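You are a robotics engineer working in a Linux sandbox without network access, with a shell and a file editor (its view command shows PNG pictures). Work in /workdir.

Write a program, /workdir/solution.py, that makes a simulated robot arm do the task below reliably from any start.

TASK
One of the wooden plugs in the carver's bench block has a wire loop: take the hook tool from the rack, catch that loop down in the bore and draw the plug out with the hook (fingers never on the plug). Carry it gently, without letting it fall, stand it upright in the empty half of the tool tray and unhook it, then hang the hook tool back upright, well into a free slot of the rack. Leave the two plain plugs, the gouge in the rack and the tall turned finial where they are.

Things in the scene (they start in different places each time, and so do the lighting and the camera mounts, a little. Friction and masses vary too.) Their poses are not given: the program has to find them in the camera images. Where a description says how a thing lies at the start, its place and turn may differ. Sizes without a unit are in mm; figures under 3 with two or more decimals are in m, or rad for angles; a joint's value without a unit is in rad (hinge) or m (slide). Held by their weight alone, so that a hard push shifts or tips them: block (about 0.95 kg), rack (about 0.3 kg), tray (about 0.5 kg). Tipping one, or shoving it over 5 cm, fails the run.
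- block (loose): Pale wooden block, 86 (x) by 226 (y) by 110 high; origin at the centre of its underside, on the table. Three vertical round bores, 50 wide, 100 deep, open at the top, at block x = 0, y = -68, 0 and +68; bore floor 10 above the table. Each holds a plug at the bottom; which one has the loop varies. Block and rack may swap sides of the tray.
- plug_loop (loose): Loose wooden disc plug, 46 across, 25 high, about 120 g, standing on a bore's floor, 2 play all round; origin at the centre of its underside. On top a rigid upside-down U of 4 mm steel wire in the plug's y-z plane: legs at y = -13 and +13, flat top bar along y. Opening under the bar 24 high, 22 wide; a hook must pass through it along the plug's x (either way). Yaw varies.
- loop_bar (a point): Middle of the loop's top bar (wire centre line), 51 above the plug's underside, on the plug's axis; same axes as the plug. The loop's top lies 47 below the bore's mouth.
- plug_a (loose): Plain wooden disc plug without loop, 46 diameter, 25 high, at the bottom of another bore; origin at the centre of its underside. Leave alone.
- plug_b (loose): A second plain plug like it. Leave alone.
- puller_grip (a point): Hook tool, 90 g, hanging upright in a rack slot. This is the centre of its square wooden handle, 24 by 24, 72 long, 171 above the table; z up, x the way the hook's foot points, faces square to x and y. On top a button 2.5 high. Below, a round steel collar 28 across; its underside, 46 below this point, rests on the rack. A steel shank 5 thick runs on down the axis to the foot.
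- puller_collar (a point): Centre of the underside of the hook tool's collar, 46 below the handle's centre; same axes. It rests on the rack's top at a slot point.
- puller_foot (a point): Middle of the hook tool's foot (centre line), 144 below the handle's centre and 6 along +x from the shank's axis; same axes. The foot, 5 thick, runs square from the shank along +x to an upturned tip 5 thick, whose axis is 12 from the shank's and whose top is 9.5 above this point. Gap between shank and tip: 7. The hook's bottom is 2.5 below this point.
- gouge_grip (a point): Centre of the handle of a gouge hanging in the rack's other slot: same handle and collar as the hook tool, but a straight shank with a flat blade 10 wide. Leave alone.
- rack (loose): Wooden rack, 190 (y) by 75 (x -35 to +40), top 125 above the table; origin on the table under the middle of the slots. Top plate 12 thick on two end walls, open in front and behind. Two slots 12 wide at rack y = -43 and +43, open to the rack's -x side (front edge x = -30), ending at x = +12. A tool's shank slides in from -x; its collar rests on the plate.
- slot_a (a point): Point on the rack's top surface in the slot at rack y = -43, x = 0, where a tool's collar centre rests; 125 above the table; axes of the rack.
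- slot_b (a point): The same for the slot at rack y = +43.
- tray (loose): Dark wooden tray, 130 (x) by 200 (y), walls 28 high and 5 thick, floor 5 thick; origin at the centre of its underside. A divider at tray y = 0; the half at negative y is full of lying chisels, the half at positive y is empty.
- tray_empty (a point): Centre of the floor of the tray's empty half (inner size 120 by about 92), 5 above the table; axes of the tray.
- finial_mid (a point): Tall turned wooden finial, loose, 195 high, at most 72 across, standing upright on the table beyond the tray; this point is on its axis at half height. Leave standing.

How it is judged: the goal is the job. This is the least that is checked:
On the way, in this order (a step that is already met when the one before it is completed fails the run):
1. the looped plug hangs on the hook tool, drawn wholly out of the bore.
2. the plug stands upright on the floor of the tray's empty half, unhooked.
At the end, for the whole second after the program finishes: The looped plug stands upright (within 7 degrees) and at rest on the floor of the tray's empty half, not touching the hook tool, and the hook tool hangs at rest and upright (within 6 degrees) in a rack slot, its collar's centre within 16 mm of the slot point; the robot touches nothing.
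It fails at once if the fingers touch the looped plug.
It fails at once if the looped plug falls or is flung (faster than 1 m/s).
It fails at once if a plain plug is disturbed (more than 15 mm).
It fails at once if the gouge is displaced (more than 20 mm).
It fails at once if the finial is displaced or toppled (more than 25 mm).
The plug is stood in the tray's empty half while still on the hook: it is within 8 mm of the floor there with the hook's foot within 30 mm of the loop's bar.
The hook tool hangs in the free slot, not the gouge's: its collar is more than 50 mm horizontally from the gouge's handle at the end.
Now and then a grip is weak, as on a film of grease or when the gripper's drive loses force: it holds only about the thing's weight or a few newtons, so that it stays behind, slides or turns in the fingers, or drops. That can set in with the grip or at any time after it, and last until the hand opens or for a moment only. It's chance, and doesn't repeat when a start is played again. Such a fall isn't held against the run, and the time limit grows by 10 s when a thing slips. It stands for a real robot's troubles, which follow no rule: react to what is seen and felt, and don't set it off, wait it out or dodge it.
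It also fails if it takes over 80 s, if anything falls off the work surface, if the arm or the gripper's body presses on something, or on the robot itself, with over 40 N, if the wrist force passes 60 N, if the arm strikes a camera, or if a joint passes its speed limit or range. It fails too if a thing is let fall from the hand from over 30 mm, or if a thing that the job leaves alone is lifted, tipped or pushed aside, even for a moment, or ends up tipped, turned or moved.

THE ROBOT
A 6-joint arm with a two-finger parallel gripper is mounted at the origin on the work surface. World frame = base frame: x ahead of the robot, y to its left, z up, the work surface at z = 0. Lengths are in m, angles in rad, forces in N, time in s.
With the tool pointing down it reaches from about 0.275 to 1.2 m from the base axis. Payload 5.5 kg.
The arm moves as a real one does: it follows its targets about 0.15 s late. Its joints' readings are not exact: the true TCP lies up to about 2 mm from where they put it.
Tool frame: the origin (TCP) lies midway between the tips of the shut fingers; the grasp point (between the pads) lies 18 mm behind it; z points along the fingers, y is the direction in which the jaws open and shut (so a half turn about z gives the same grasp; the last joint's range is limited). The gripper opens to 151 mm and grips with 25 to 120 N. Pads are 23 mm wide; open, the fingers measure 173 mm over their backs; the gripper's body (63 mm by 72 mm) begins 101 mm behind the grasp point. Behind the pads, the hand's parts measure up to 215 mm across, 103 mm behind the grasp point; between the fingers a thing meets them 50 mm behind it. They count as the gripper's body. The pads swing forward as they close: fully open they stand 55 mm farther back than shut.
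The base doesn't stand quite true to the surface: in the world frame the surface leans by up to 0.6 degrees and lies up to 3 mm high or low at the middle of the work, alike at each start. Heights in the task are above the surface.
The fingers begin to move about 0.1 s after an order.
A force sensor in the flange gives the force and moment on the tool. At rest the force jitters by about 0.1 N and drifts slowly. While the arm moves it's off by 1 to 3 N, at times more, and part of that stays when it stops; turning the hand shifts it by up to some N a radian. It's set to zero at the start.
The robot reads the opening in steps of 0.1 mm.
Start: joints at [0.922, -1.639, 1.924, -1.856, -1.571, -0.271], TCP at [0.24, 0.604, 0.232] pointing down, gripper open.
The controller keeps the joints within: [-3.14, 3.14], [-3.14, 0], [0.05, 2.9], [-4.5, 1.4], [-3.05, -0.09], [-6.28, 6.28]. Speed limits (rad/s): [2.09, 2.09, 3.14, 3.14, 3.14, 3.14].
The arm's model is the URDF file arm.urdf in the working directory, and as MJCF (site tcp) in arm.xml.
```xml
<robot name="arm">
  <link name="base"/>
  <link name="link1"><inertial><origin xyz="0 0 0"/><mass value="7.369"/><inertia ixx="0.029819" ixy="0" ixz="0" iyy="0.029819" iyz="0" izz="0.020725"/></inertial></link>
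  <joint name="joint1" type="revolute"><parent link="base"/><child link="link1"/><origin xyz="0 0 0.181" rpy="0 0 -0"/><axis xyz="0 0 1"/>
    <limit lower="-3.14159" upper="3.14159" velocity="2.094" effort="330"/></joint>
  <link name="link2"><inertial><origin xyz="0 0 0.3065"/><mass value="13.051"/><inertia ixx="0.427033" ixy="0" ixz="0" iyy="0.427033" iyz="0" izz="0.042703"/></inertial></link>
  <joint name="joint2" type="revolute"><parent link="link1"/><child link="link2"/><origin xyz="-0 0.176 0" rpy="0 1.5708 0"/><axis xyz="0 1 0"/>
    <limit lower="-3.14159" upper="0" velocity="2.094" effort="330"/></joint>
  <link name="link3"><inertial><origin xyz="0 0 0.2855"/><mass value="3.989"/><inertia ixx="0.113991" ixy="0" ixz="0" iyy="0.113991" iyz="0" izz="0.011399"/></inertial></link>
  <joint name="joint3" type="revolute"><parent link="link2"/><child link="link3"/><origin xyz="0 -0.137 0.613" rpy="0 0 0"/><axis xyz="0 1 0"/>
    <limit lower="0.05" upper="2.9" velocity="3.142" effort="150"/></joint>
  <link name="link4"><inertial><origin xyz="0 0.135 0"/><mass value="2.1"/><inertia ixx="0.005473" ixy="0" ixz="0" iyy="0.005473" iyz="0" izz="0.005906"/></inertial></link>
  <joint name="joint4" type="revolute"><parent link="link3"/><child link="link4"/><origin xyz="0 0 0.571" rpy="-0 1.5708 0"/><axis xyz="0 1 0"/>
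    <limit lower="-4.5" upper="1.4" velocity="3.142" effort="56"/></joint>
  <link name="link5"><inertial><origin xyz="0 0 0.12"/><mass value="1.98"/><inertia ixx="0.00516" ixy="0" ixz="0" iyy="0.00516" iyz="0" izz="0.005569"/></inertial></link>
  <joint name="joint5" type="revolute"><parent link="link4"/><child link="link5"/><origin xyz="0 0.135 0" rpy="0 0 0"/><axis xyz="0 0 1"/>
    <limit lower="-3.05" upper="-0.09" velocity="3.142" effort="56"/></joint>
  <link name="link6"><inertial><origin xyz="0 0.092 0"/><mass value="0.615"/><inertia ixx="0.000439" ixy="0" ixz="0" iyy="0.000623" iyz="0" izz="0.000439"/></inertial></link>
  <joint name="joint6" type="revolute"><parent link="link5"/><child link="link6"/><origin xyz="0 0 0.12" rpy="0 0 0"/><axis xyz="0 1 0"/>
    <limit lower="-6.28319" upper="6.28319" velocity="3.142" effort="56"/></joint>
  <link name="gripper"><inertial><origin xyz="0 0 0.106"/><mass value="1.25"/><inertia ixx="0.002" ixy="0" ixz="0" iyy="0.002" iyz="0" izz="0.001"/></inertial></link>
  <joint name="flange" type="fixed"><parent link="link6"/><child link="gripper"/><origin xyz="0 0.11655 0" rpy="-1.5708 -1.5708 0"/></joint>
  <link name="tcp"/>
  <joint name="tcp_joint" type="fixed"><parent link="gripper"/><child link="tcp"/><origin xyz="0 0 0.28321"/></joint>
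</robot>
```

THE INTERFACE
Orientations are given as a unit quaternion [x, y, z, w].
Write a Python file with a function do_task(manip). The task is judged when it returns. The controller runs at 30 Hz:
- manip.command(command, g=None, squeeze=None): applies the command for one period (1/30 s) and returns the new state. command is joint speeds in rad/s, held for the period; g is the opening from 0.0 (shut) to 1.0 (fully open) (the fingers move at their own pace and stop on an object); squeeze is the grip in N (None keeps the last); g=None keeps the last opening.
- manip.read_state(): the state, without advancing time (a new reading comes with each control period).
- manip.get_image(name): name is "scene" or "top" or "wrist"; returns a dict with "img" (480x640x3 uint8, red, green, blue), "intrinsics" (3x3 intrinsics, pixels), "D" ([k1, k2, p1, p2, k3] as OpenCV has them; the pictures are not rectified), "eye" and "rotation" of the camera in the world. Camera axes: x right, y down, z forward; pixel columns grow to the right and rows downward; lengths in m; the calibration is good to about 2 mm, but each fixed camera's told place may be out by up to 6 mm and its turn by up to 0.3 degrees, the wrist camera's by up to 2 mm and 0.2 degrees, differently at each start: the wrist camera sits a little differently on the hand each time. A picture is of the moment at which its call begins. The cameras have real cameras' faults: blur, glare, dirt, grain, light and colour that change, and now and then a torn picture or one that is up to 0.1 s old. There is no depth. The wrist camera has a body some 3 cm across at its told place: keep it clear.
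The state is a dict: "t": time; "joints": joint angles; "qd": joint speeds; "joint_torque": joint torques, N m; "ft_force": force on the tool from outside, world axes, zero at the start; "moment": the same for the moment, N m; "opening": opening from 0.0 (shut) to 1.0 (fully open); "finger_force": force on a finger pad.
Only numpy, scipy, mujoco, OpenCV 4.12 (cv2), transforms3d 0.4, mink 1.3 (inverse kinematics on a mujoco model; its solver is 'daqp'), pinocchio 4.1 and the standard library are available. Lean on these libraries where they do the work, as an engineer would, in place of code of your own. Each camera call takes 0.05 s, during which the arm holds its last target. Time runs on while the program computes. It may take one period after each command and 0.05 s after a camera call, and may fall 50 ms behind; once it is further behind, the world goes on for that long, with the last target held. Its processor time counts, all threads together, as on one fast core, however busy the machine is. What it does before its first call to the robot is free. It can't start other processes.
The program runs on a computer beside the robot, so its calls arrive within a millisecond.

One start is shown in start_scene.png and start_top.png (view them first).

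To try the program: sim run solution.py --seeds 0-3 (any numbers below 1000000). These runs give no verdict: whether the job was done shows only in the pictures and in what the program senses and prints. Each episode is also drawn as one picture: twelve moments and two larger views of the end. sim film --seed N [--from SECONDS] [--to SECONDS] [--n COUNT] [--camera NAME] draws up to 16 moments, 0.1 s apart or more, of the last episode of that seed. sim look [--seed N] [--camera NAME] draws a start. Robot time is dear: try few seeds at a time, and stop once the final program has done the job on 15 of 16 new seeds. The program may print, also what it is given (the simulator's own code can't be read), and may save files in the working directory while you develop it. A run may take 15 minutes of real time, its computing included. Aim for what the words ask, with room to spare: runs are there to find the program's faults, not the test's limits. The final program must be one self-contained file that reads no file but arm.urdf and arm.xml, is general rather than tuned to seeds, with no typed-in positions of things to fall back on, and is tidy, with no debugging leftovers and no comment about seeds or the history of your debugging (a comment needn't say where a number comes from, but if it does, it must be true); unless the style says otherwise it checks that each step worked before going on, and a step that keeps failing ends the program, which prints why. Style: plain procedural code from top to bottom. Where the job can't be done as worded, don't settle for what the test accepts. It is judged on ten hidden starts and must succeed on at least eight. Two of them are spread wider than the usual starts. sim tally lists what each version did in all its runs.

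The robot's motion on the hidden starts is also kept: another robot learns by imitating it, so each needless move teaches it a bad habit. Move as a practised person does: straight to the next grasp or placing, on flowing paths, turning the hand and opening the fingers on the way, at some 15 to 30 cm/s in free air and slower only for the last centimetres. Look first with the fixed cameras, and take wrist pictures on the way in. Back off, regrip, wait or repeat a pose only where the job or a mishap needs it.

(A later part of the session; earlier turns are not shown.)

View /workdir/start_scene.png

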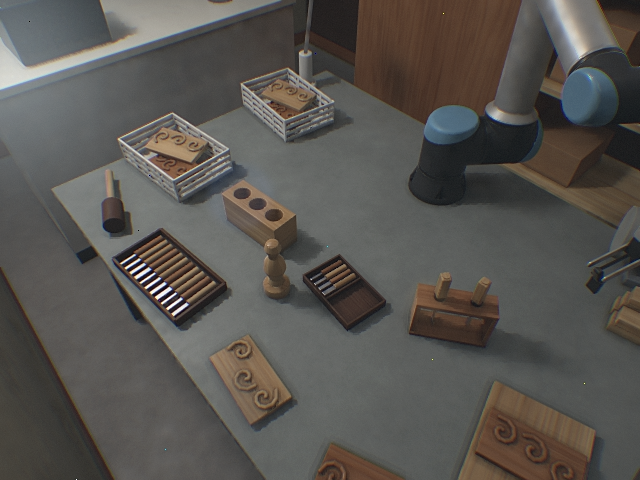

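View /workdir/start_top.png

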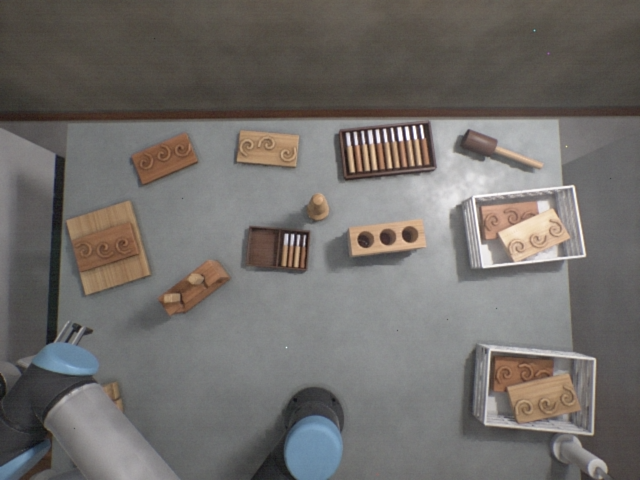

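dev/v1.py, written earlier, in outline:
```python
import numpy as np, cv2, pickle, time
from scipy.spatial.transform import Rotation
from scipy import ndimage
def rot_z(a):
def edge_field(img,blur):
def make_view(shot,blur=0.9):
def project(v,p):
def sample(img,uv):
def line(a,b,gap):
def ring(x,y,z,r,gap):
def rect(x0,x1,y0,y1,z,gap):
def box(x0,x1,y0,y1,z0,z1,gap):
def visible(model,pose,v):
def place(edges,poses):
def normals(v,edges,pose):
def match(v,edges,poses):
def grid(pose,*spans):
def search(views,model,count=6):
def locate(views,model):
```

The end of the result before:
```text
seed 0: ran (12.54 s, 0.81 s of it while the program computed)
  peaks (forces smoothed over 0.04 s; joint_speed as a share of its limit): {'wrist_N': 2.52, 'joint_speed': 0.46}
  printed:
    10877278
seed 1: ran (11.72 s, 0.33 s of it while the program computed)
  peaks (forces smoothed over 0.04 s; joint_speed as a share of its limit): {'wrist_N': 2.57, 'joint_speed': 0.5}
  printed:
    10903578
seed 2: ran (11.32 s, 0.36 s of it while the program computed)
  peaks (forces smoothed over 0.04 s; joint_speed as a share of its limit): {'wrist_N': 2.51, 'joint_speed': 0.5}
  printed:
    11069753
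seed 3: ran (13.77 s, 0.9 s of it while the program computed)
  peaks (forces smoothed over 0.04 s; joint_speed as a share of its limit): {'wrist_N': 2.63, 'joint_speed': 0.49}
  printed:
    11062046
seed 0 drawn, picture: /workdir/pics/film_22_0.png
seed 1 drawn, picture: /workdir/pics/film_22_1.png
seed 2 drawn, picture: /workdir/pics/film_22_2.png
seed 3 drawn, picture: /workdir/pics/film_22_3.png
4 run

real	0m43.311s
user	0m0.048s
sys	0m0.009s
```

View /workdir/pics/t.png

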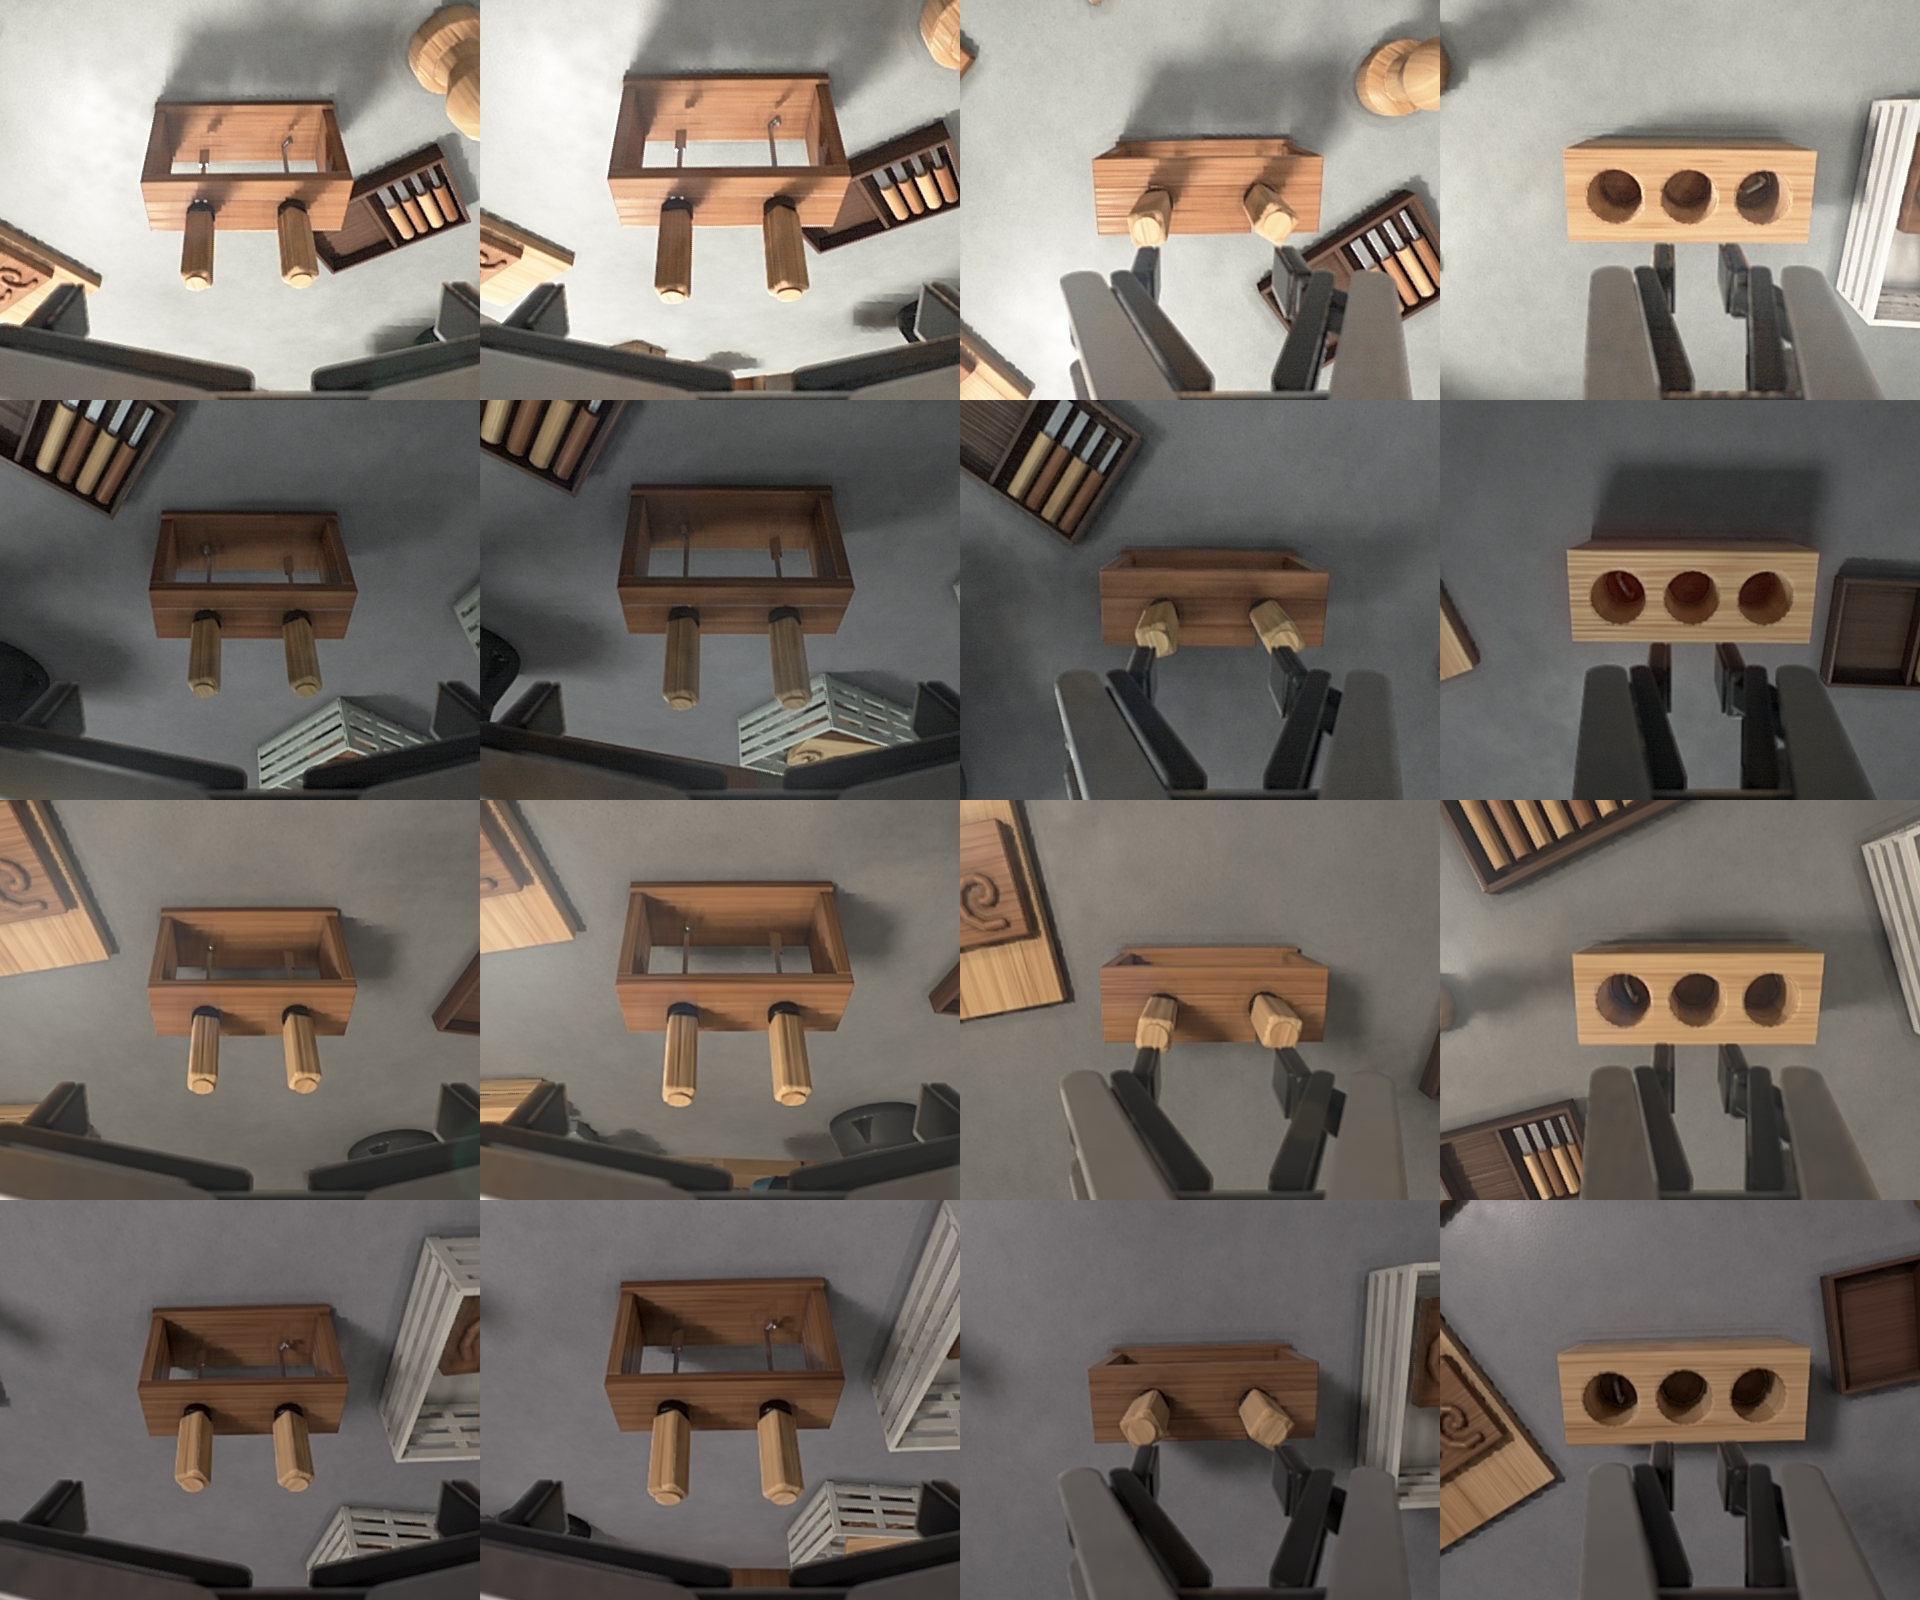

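```bash
cd /workdir; python3 - <<'E'
import pickle,cv2,numpy as np
rows=[]
def st(im):
    im=im.astype(float);lo,hi=np.percentile(im,[0.5,99]);return np.clip((im-lo)/(hi-lo),0,1)**.7*255
for s in range(4):
    o=pickle.load(open(f'/workdir/data/e{s}.pkl','rb'))
    a=o['shots']['back2'][0]['img'][65:315,200:465,::-1]
    b=o['shots']['hover'][0]['img'][130:255,200:465,::-1]
    c=o['shots']['block'][0]['img'][130:255,200:465,::-1]
    rows.append(cv2.resize(np.hstack([st(a),np.vstack([st(b),st(c)])]).astype(np.uint8),None,fx=3.5,fy=3.5,interpolation=cv2.INTER_CUBIC))
cv2.imwrite('/workdir/pics/t.png',np.vstack(rows[:2]));cv2.imwrite('/workdir/pics/t2.png',np.vstack(rows[2:]))
L=o['log'];t=np.array([l[0] for l in L]);qc=np.array([l[1] for l in L]);q=np.array([l[2] for l in L])
for i in list(range(60,125,3)): print(round(t[i],3),((qc[i]-q[i])*1e3).round(1),L[i][3].round(2))
print([round(l[4],3) for l in L[130:200]])
E
```

View /workdir/pics/t.png

View /workdir/pics/t2.png

View /workdir/pics/film_22_0.png

```text
3.033 [-116.3   27.6  -24.8   23.6  -26.8  -37.1] [-0.78 -1.34 -1.89]
3.133 [-111.6   38.6  -33.5   21.2  -27.2  -31.4] [-1.04 -0.4  -1.22]
3.233 [-104.9   48.5  -42.3   20.1  -26.8  -24.6] [ 0.2  -1.76 -1.05]
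3.333 [-96.9  56.8 -50.9  20.4 -25.6 -17.2] [ 1.6  -3.04 -1.43]
3.433 [-88.2  63.3 -58.8  22.1 -23.9  -9.9] [-2.11 -0.74 -0.01]
3.533 [-79.3  67.8 -65.9  24.8 -21.7  -3.2] [-0.62  0.15 -1.18]
3.633 [-70.5  70.3 -71.6  28.  -19.2   2.6] [ 1.22 -1.98 -1.89]
3.733 [-62.2  71.  -75.8  31.3 -16.7   7.3] [ 0.64 -1.54  0.53]
3.833 [-54.4  70.  -78.3  34.1 -14.1  10.7] [ 1.14 -0.29 -1.63]
3.933 [-47.2  67.6 -78.8  36.  -11.7  13. ] [ 1.24 -1.06 -0.03]
4.033 [-40.6  63.9 -77.5  36.9  -9.5  14.3] [ 0.71 -3.17 -1.  ]
4.133 [-34.5  59.1 -74.3  36.6  -7.5  14.5] [ 1.33 -2.05 -2.3 ]
4.233 [-28.9  53.4 -69.2  35.1  -5.8  14. ] [ 2.01 -1.53 -2.17]
4.333 [-23.9  47.  -62.5  32.4  -4.3  12.9] [-0.34 -4.58 -2.47]
4.433 [-19.3  40.  -54.5  28.7  -3.2  11.3] [-0.17 -2.11 -0.65]
4.533 [-15.1  32.8 -45.5  24.3  -2.3   9.5] [-0.53 -1.68 -2.5 ]
4.633 [-11.3  25.6 -36.1  19.4  -1.6   7.5] [-0.56 -0.87 -1.41]
4.733 [ -8.   18.7 -26.7  14.5  -1.    5.5] [ 0.45 -1.56 -1.87]
4.833 [ -5.2  12.4 -17.9   9.8  -0.6   3.7] [-0.1  -0.46 -1.75]
4.933 [ -2.9   7.2 -10.5   5.8  -0.3   2.2] [ 0.2  -2.   -2.26]
5.033 [-1.3  3.3 -4.9  2.7 -0.1  1. ] [ 0.43 -1.89 -2.5 ]
5.133 [-0.4  1.1 -1.7  1.  -0.   0.4] [ 0.88 -2.   -1.73]
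[1.0, 1.0, 1.0, 1.0, 1.0, 1.0, 1.0, 1.0, 1.0, 1.0, 1.0, 1.0, 1.0, 1.0, 1.0, 1.0, 1.0, 1.0, 1.0, 1.0, 1.0, 1.0, 1.0, 1.0, 1.0, 1.0, 1.0, 1.0, 1.0, 1.0, 1.0, 1.0, 1.0, 1.0, 1.0, 0.981, 0.959, 0.934, 0.906, 0.875, 0.842, 0.806, 0.768, 0.728, 0.685, 0.64, 0.594, 0.552, 0.517, 0.481, 0.446, 0.41, 0.401, 0.4, 0.4, 0.4, 0.4, 0.4, 0.4, 0.4, 0.4, 0.4, 0.4, 0.4, 0.4, 0.4, 0.4, 0.4, 0.4, 0.4]
```

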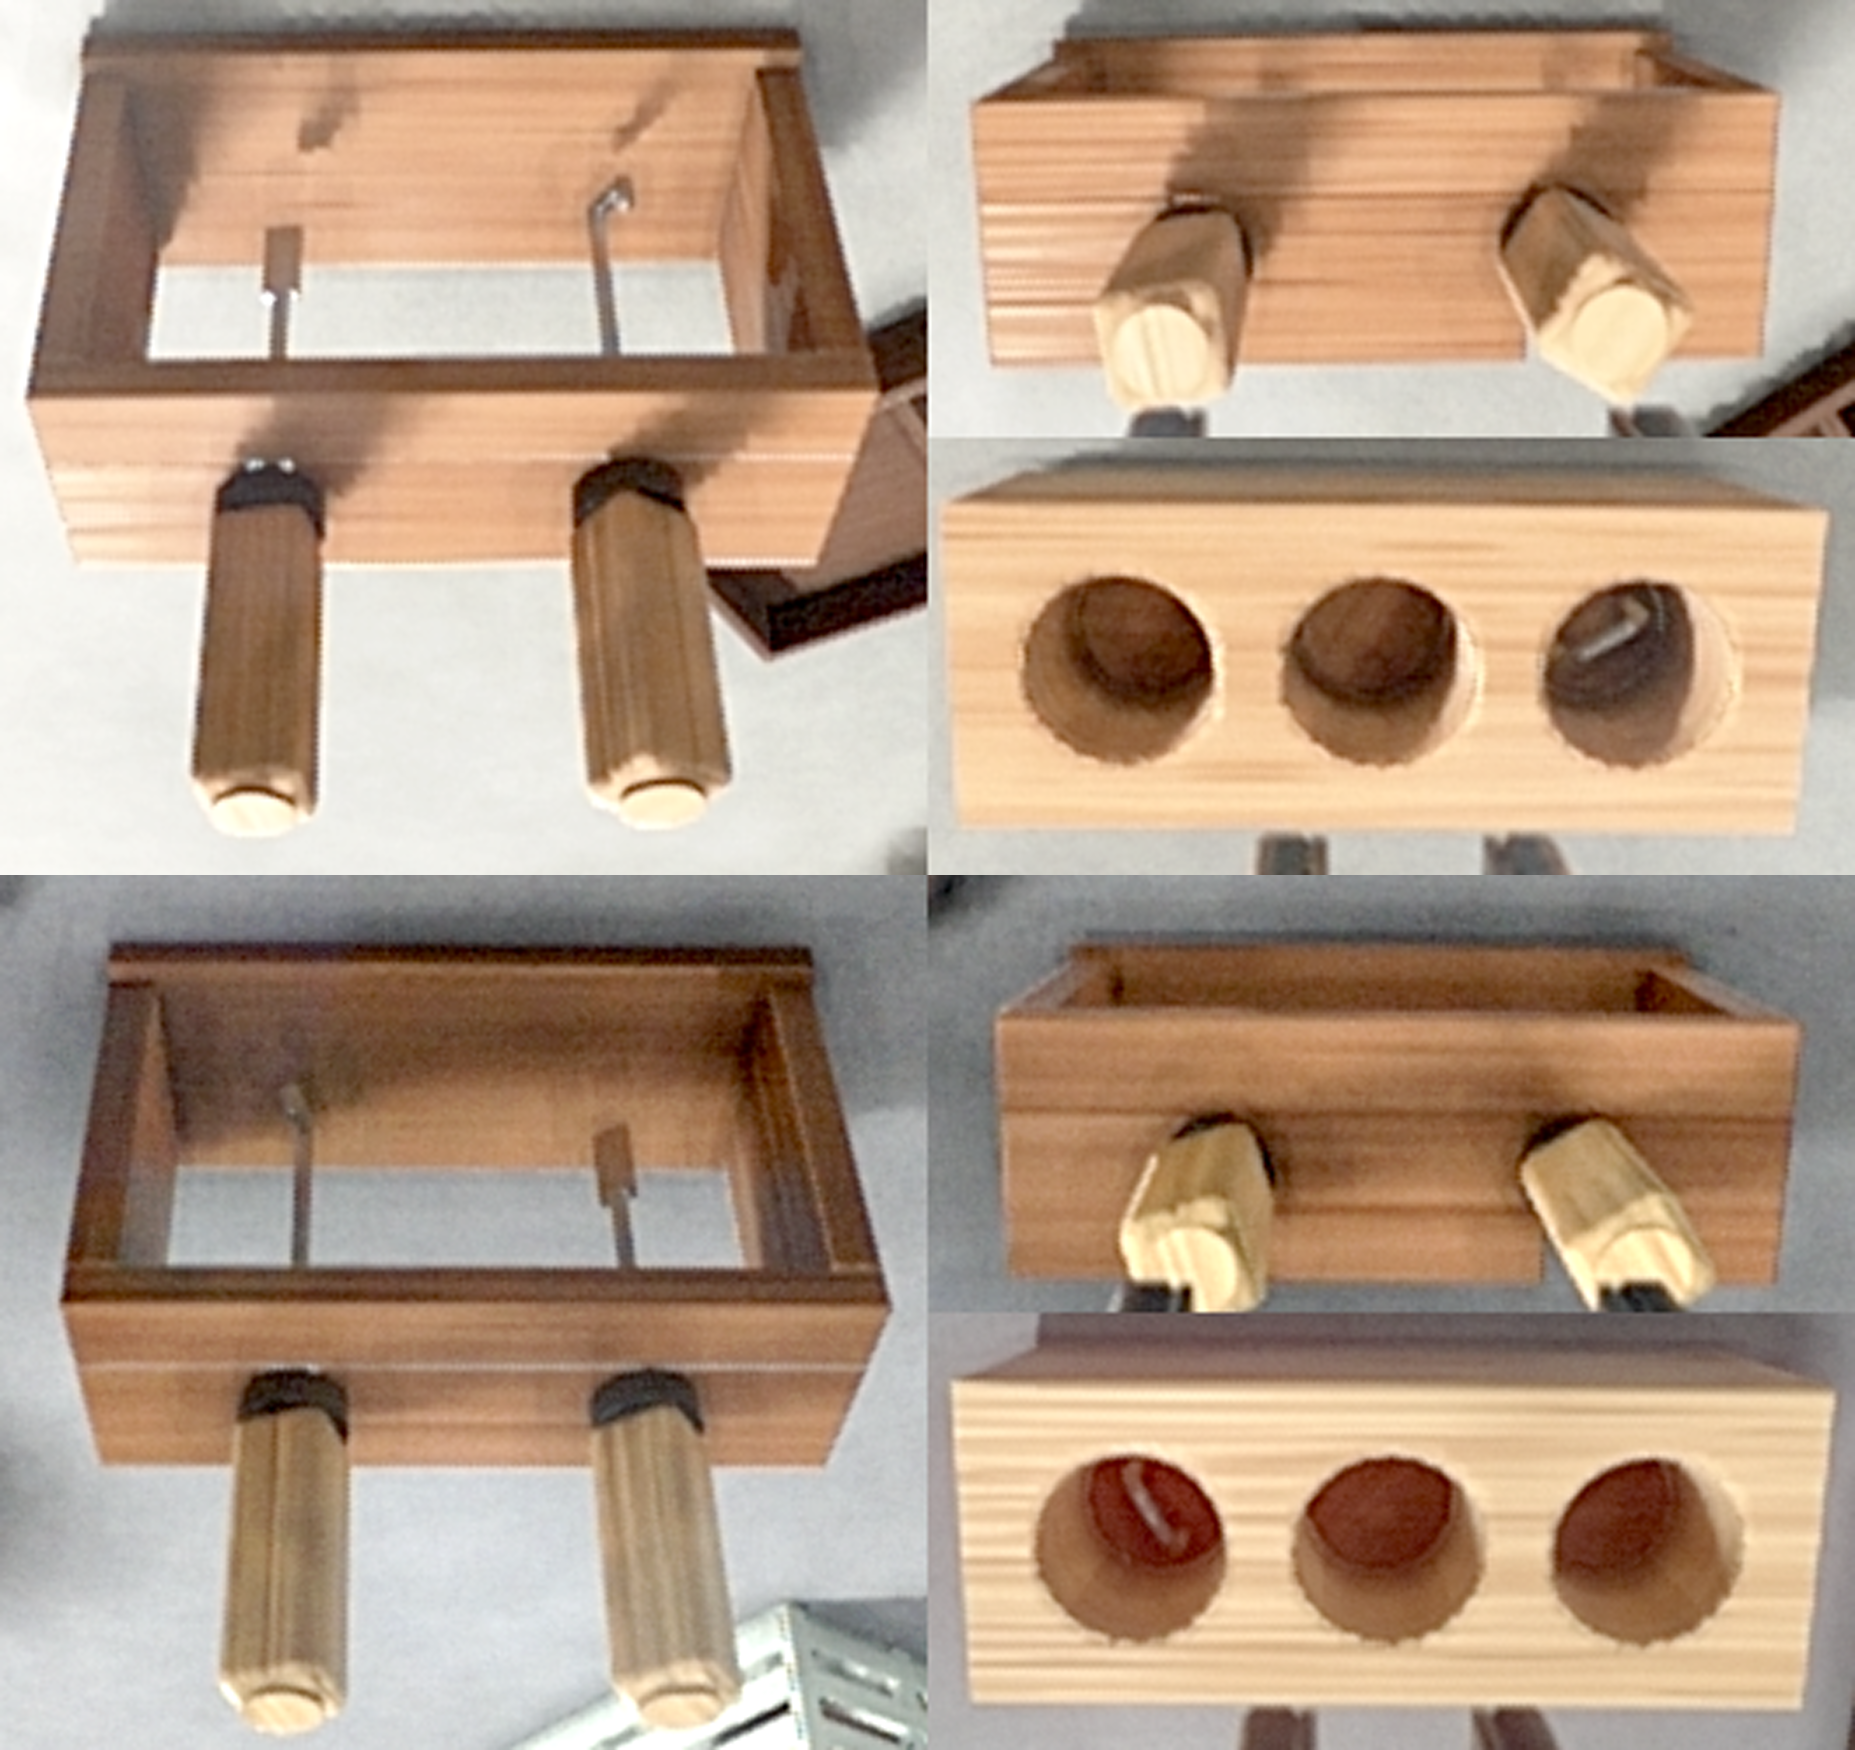

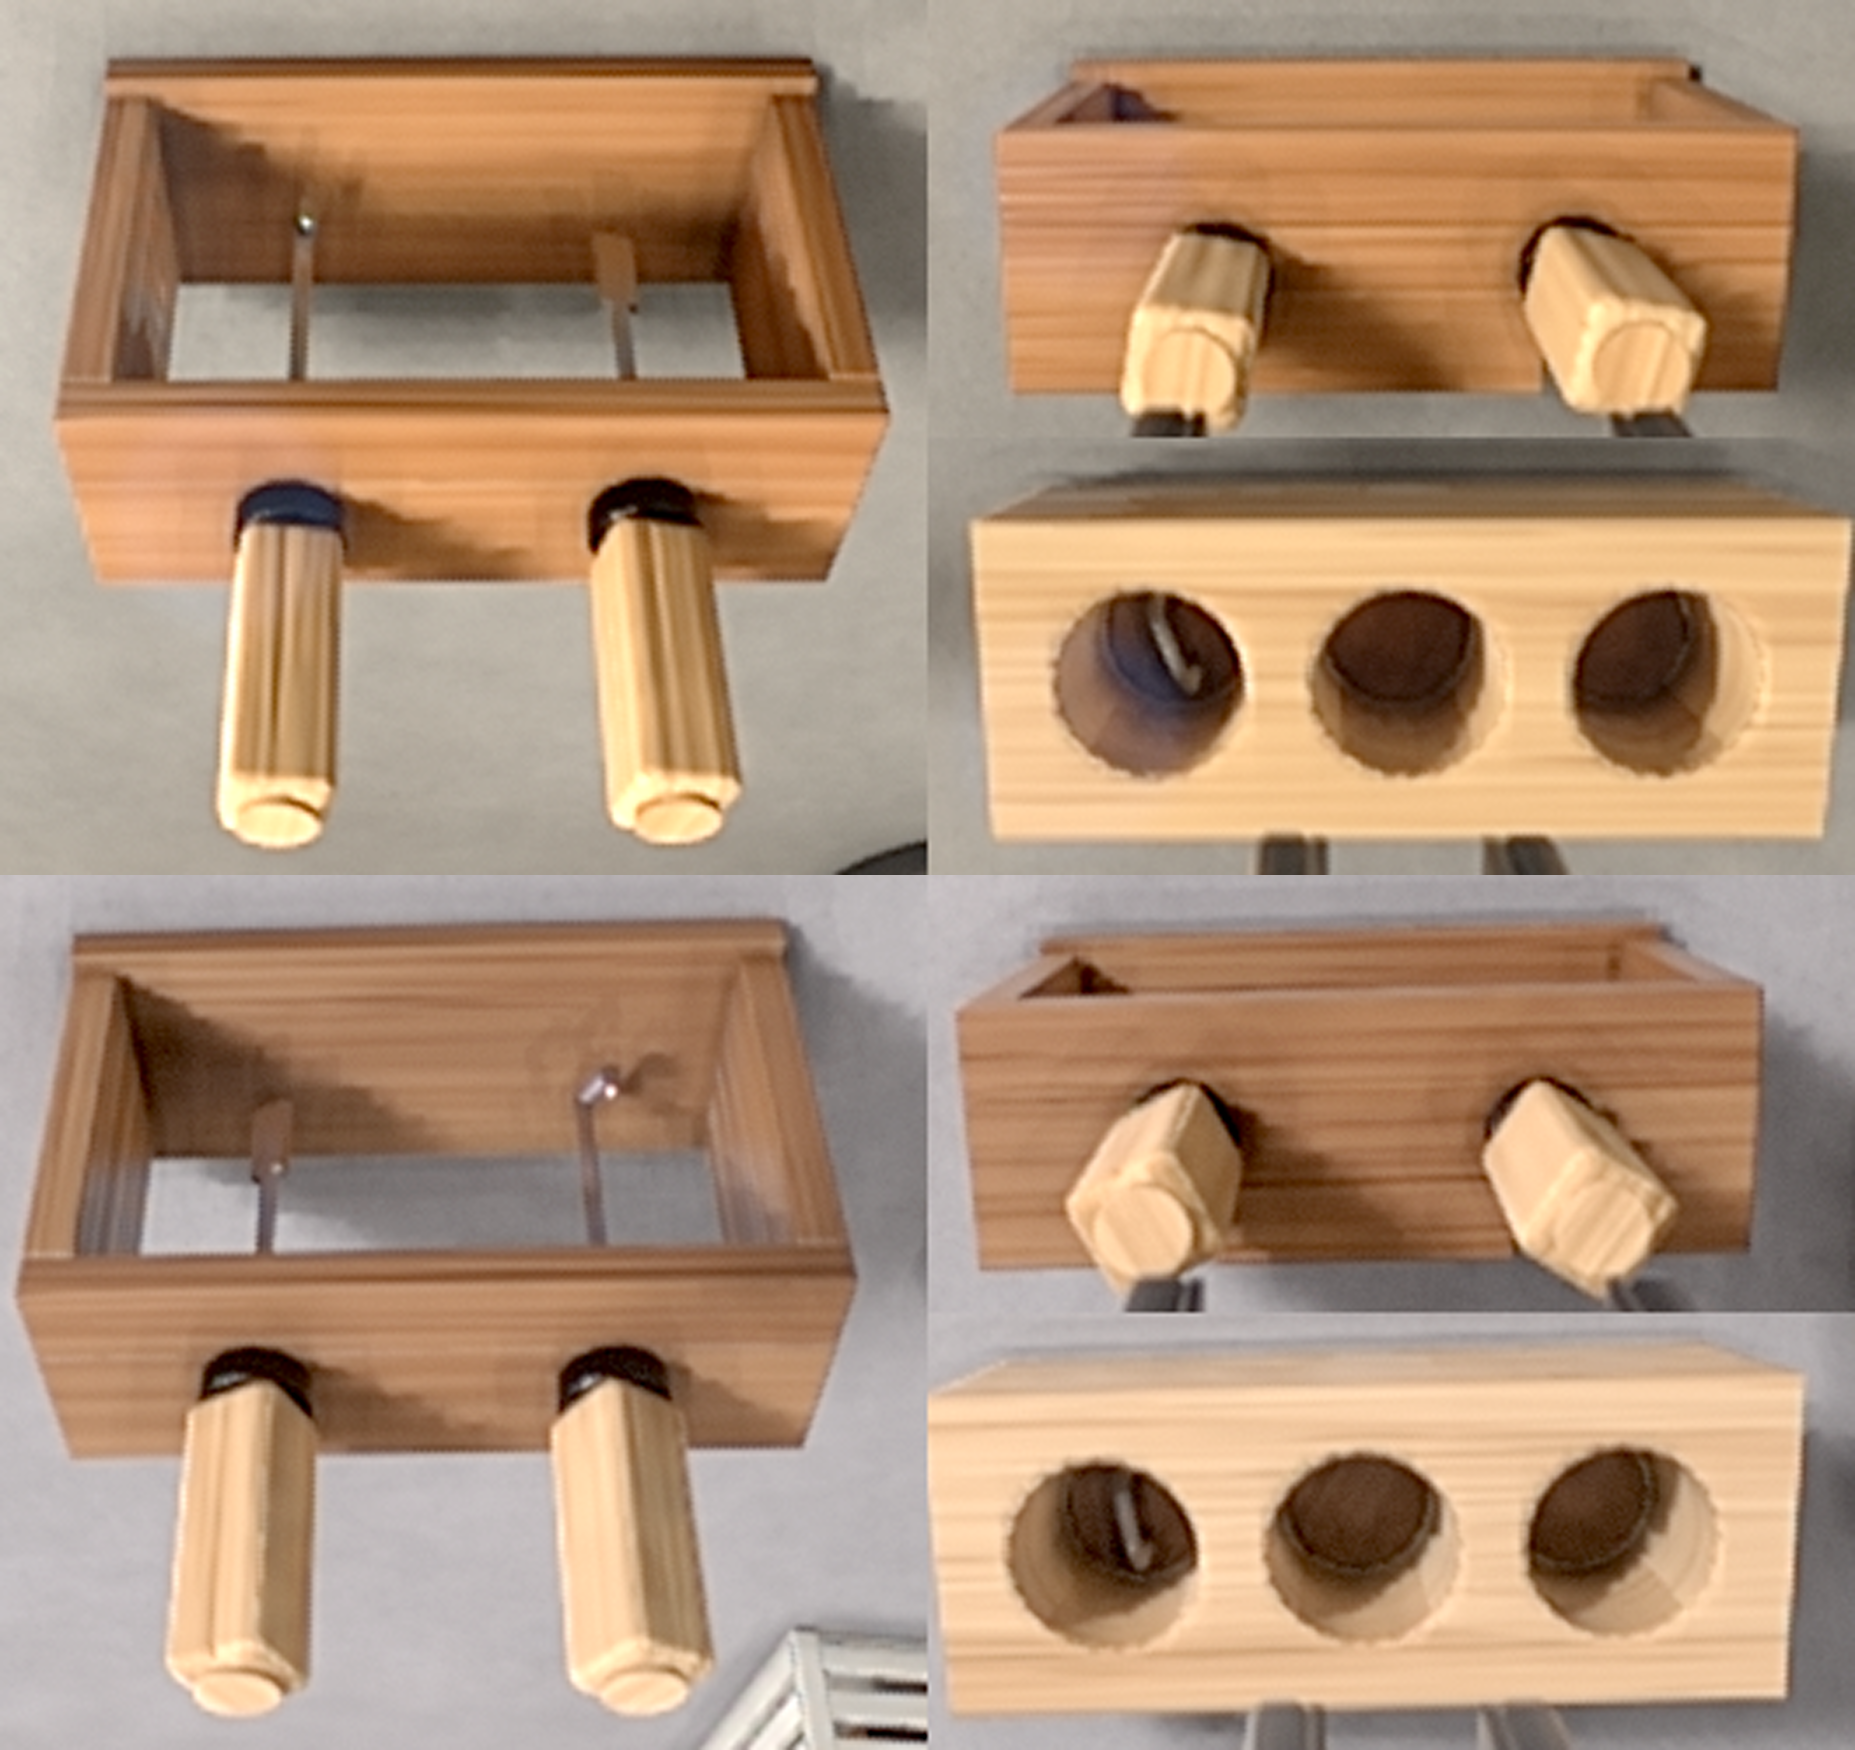

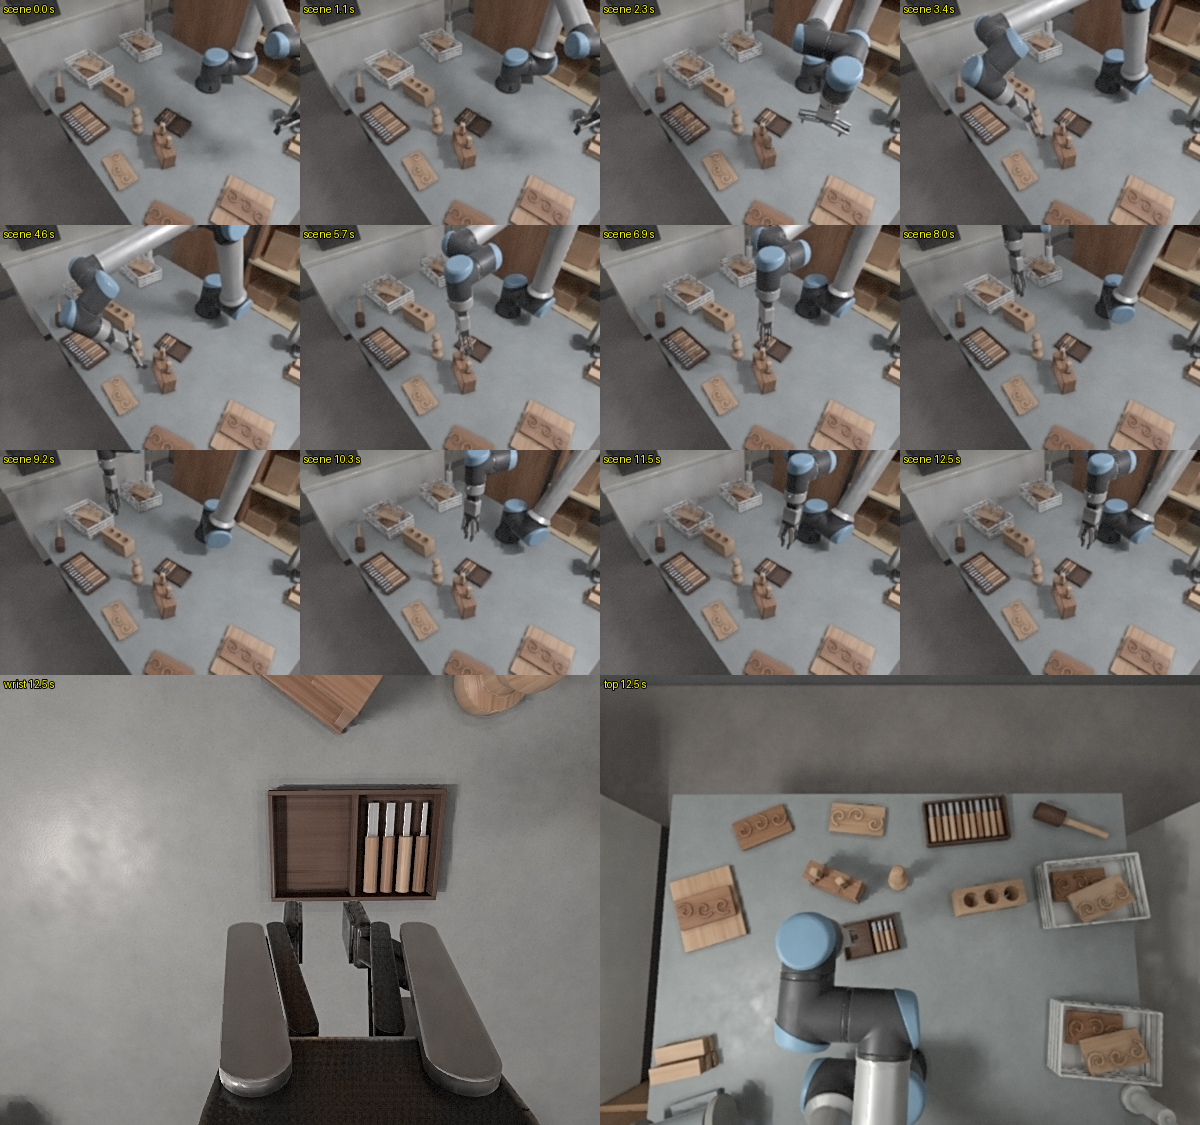

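```bash
cd /workdir; cat > dev/v2.py <<'E'
import numpy as np, cv2, pickle, time
from scipy.spatial.transform import Rotation
from scipy.optimize import minimize
from v1 import rot_z,project,sample,line,ring,rect,box,MM
cv2.setNumThreads(1)
def edge_field(img,blur):
    f=cv2.GaussianBlur(np.sqrt(img.astype(np.float32)+4),(0,0),blur)
    f=cv2.transform(f,np.array([[.33,.34,.33],[.8,0,-.8]],np.float32))
    gx,gy=cv2.Sobel(f,-1,1,0,ksize=3),cv2.Sobel(f,-1,0,1,ksize=3)
    one=np.ones((1,2),np.float32)
    xx,yy,xy=(cv2.transform(a,one) for a in (gx*gx,gy*gy,gx*gy))
    e=xx+yy
    soft=max(8*np.median(e[::4,::4]),1.0)
    k=1/((e+soft)**.75*soft**.25)
    return np.dstack([(xx-yy)*k,2*xy*k])
def make_view(shot,blur=0.9):
    K=np.array(shot['intrinsics'],float)
    img=cv2.undistort(shot['img'],K,np.array(shot['D'],float))
    R=Rotation.from_quat(shot['rotation']).as_matrix(); eye=np.array(shot['eye'],float)
    return dict(img=img,eye=eye,R=R,K=K,P=K@np.c_[R.T,-R.T@eye],field=edge_field(img,blur))
def rots(poses): return Rotation.from_euler('xyz',poses[...,3:]).as_matrix()
def place(p,poses): return p[:,:3]@np.swapaxes(rots(poses),-1,-2)+poses[...,None,:3]
def outline(model,pose,v):
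    eye=(v['eye']-pose[:3])@rots(pose)
    es=[model.get('edges',np.zeros((0,6)))]
    for rod,r in model.get('rods',[]):
        s=np.cross(rod[:,3:],eye-rod[:,:3]);s*=r*MM/np.linalg.norm(s,axis=1)[:,None]
        es+=[np.c_[rod[:,:3]+k*s,rod[:,3:]] for k in(-1,1)]
    e=np.vstack(es)
    if 'solids' in model:
        p=e[:,:3];d=eye-p;s=np.array(model['solids'])*MM;lo=s[:,0::2]+3e-4;hi=s[:,1::2]-3e-4
        a=(lo[:,None]-p)/d;b=(hi[:,None]-p)/d
        tin=np.minimum(a,b).max(2);tout=np.maximum(a,b).min(2)
        e=e[~((tin<tout)&(tout>0)).any(0)]
    t=project(v,place(e[:,:3]+e[:,3:]*MM,pose))-project(v,place(e,pose))
    a=2*np.arctan2(t[:,1],t[:,0])
    return e[:,:3],-np.c_[np.cos(a),np.sin(a)]
def match(v,ol,poses):
    f=sample(v['field'],project(v,place(ol[0],poses)))
    return np.einsum('...nk,nk->...',f,ol[1])/len(ol[0])
def grid(pose,reach,step):
    ax=[np.arange(-round(r/s),round(r/s)+1)*s for r,s in zip(reach,step)]
    return pose+np.stack(np.meshgrid(*ax,indexing='ij'),-1).reshape(-1,6)
def fit(v,model,pose,reach,step=(.002,.002,.003,.02,.02,.02)):
    poses=grid(pose,reach,step)
    pose=poses[match(v,outline(model,pose,v),poses).argmax()]
    ol=outline(model,pose,v);B=np.diag(step)[np.array(reach)>0];n=len(B)
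    r=minimize(lambda x:-match(v,ol,pose+x@B),np.zeros(n),method='Nelder-Mead',options=dict(initial_simplex=np.vstack([np.zeros(n),np.eye(n)*.5]),xatol=.03,fatol=1,maxfev=150))
    return pose+r.x@B,-r.fun
def draw(im,v,model,pose,col=(0,255,0),k=1):
    for u in project(v,place(outline(model,pose,v)[0],pose)): cv2.circle(im,tuple(np.rint((u+.5)*k-.5).astype(int)),0 if k<2 else 1,col,-1)
def big(v,k):
    im=v['img'][:,:,::-1].astype(float);im=np.clip(im/np.percentile(im[80:300,200:450],99),0,1)**.75*255
    return cv2.resize(im.astype(np.uint8),None,fx=k,fy=k,interpolation=cv2.INTER_CUBIC)
def solid_model(boxes,gap,extra=()):
    return dict(edges=np.vstack([box(*b,gap) for b in boxes]+list(extra)),solids=boxes)
RB=[(-30,40,-95,95,113,125),(-30,40,-95,-83,8,113),(-30,40,83,95,8,113),(-35,45,-95,95,0,8)]
RACK=solid_model(RB,6)
BLOCK=solid_model([(-43,43,-113,113,0,110)],6,[ring(0,y,110,25,4) for y in(-68,0,68)])
TRAY=solid_model([(-65,65,-100,100,0,28)],6,[rect(-60,60,2.5,95,28,6)])
def p6(p): return np.r_[p[:3],0,0,p[3]]
if __name__=='__main__':
    rows=[]
    for s in range(4):
        o=pickle.load(open(f'data/e{s}.pkl','rb'));row=[]
        for n,M,k in(('back1',RACK,'r'),('back2',RACK,'r'),('hover',RACK,'r'),('block',BLOCK,'b'),('tray',TRAY,'t')):
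            t=time.process_time();v=make_view(o['shots'][n][0]);t1=time.process_time()
            p,sc=fit(v,M,p6(o[k]),(.014,.014,.003,0,0,.06))
            print(s,n,(p[:3]*1e3).round(1),np.degrees(p[5]).round(2),round(sc,2),'fixed',(o[k][:2]*1e3).round(0),'%.3f %.3f'%(t1-t,time.process_time()-t1))
            im=big(v,3);draw(im,v,M,p,k=3)
            if n in('back2','hover'):row.append(im[60*3:290*3,190*3:480*3])
        rows.append(np.hstack(row))
    cv2.imwrite('pics/t.png',np.vstack(rows[2:]))
E
PYTHONPATH=dev python3 dev/v2.py
```

View /workdir/pics/t.png

```text
Traceback (most recent call last):
  File "/workdir/dev/v2.py", line 1, in <module>
    import numpy as np, cv2, pickle, time
ModuleNotFoundError: No module named 'cv2'
```

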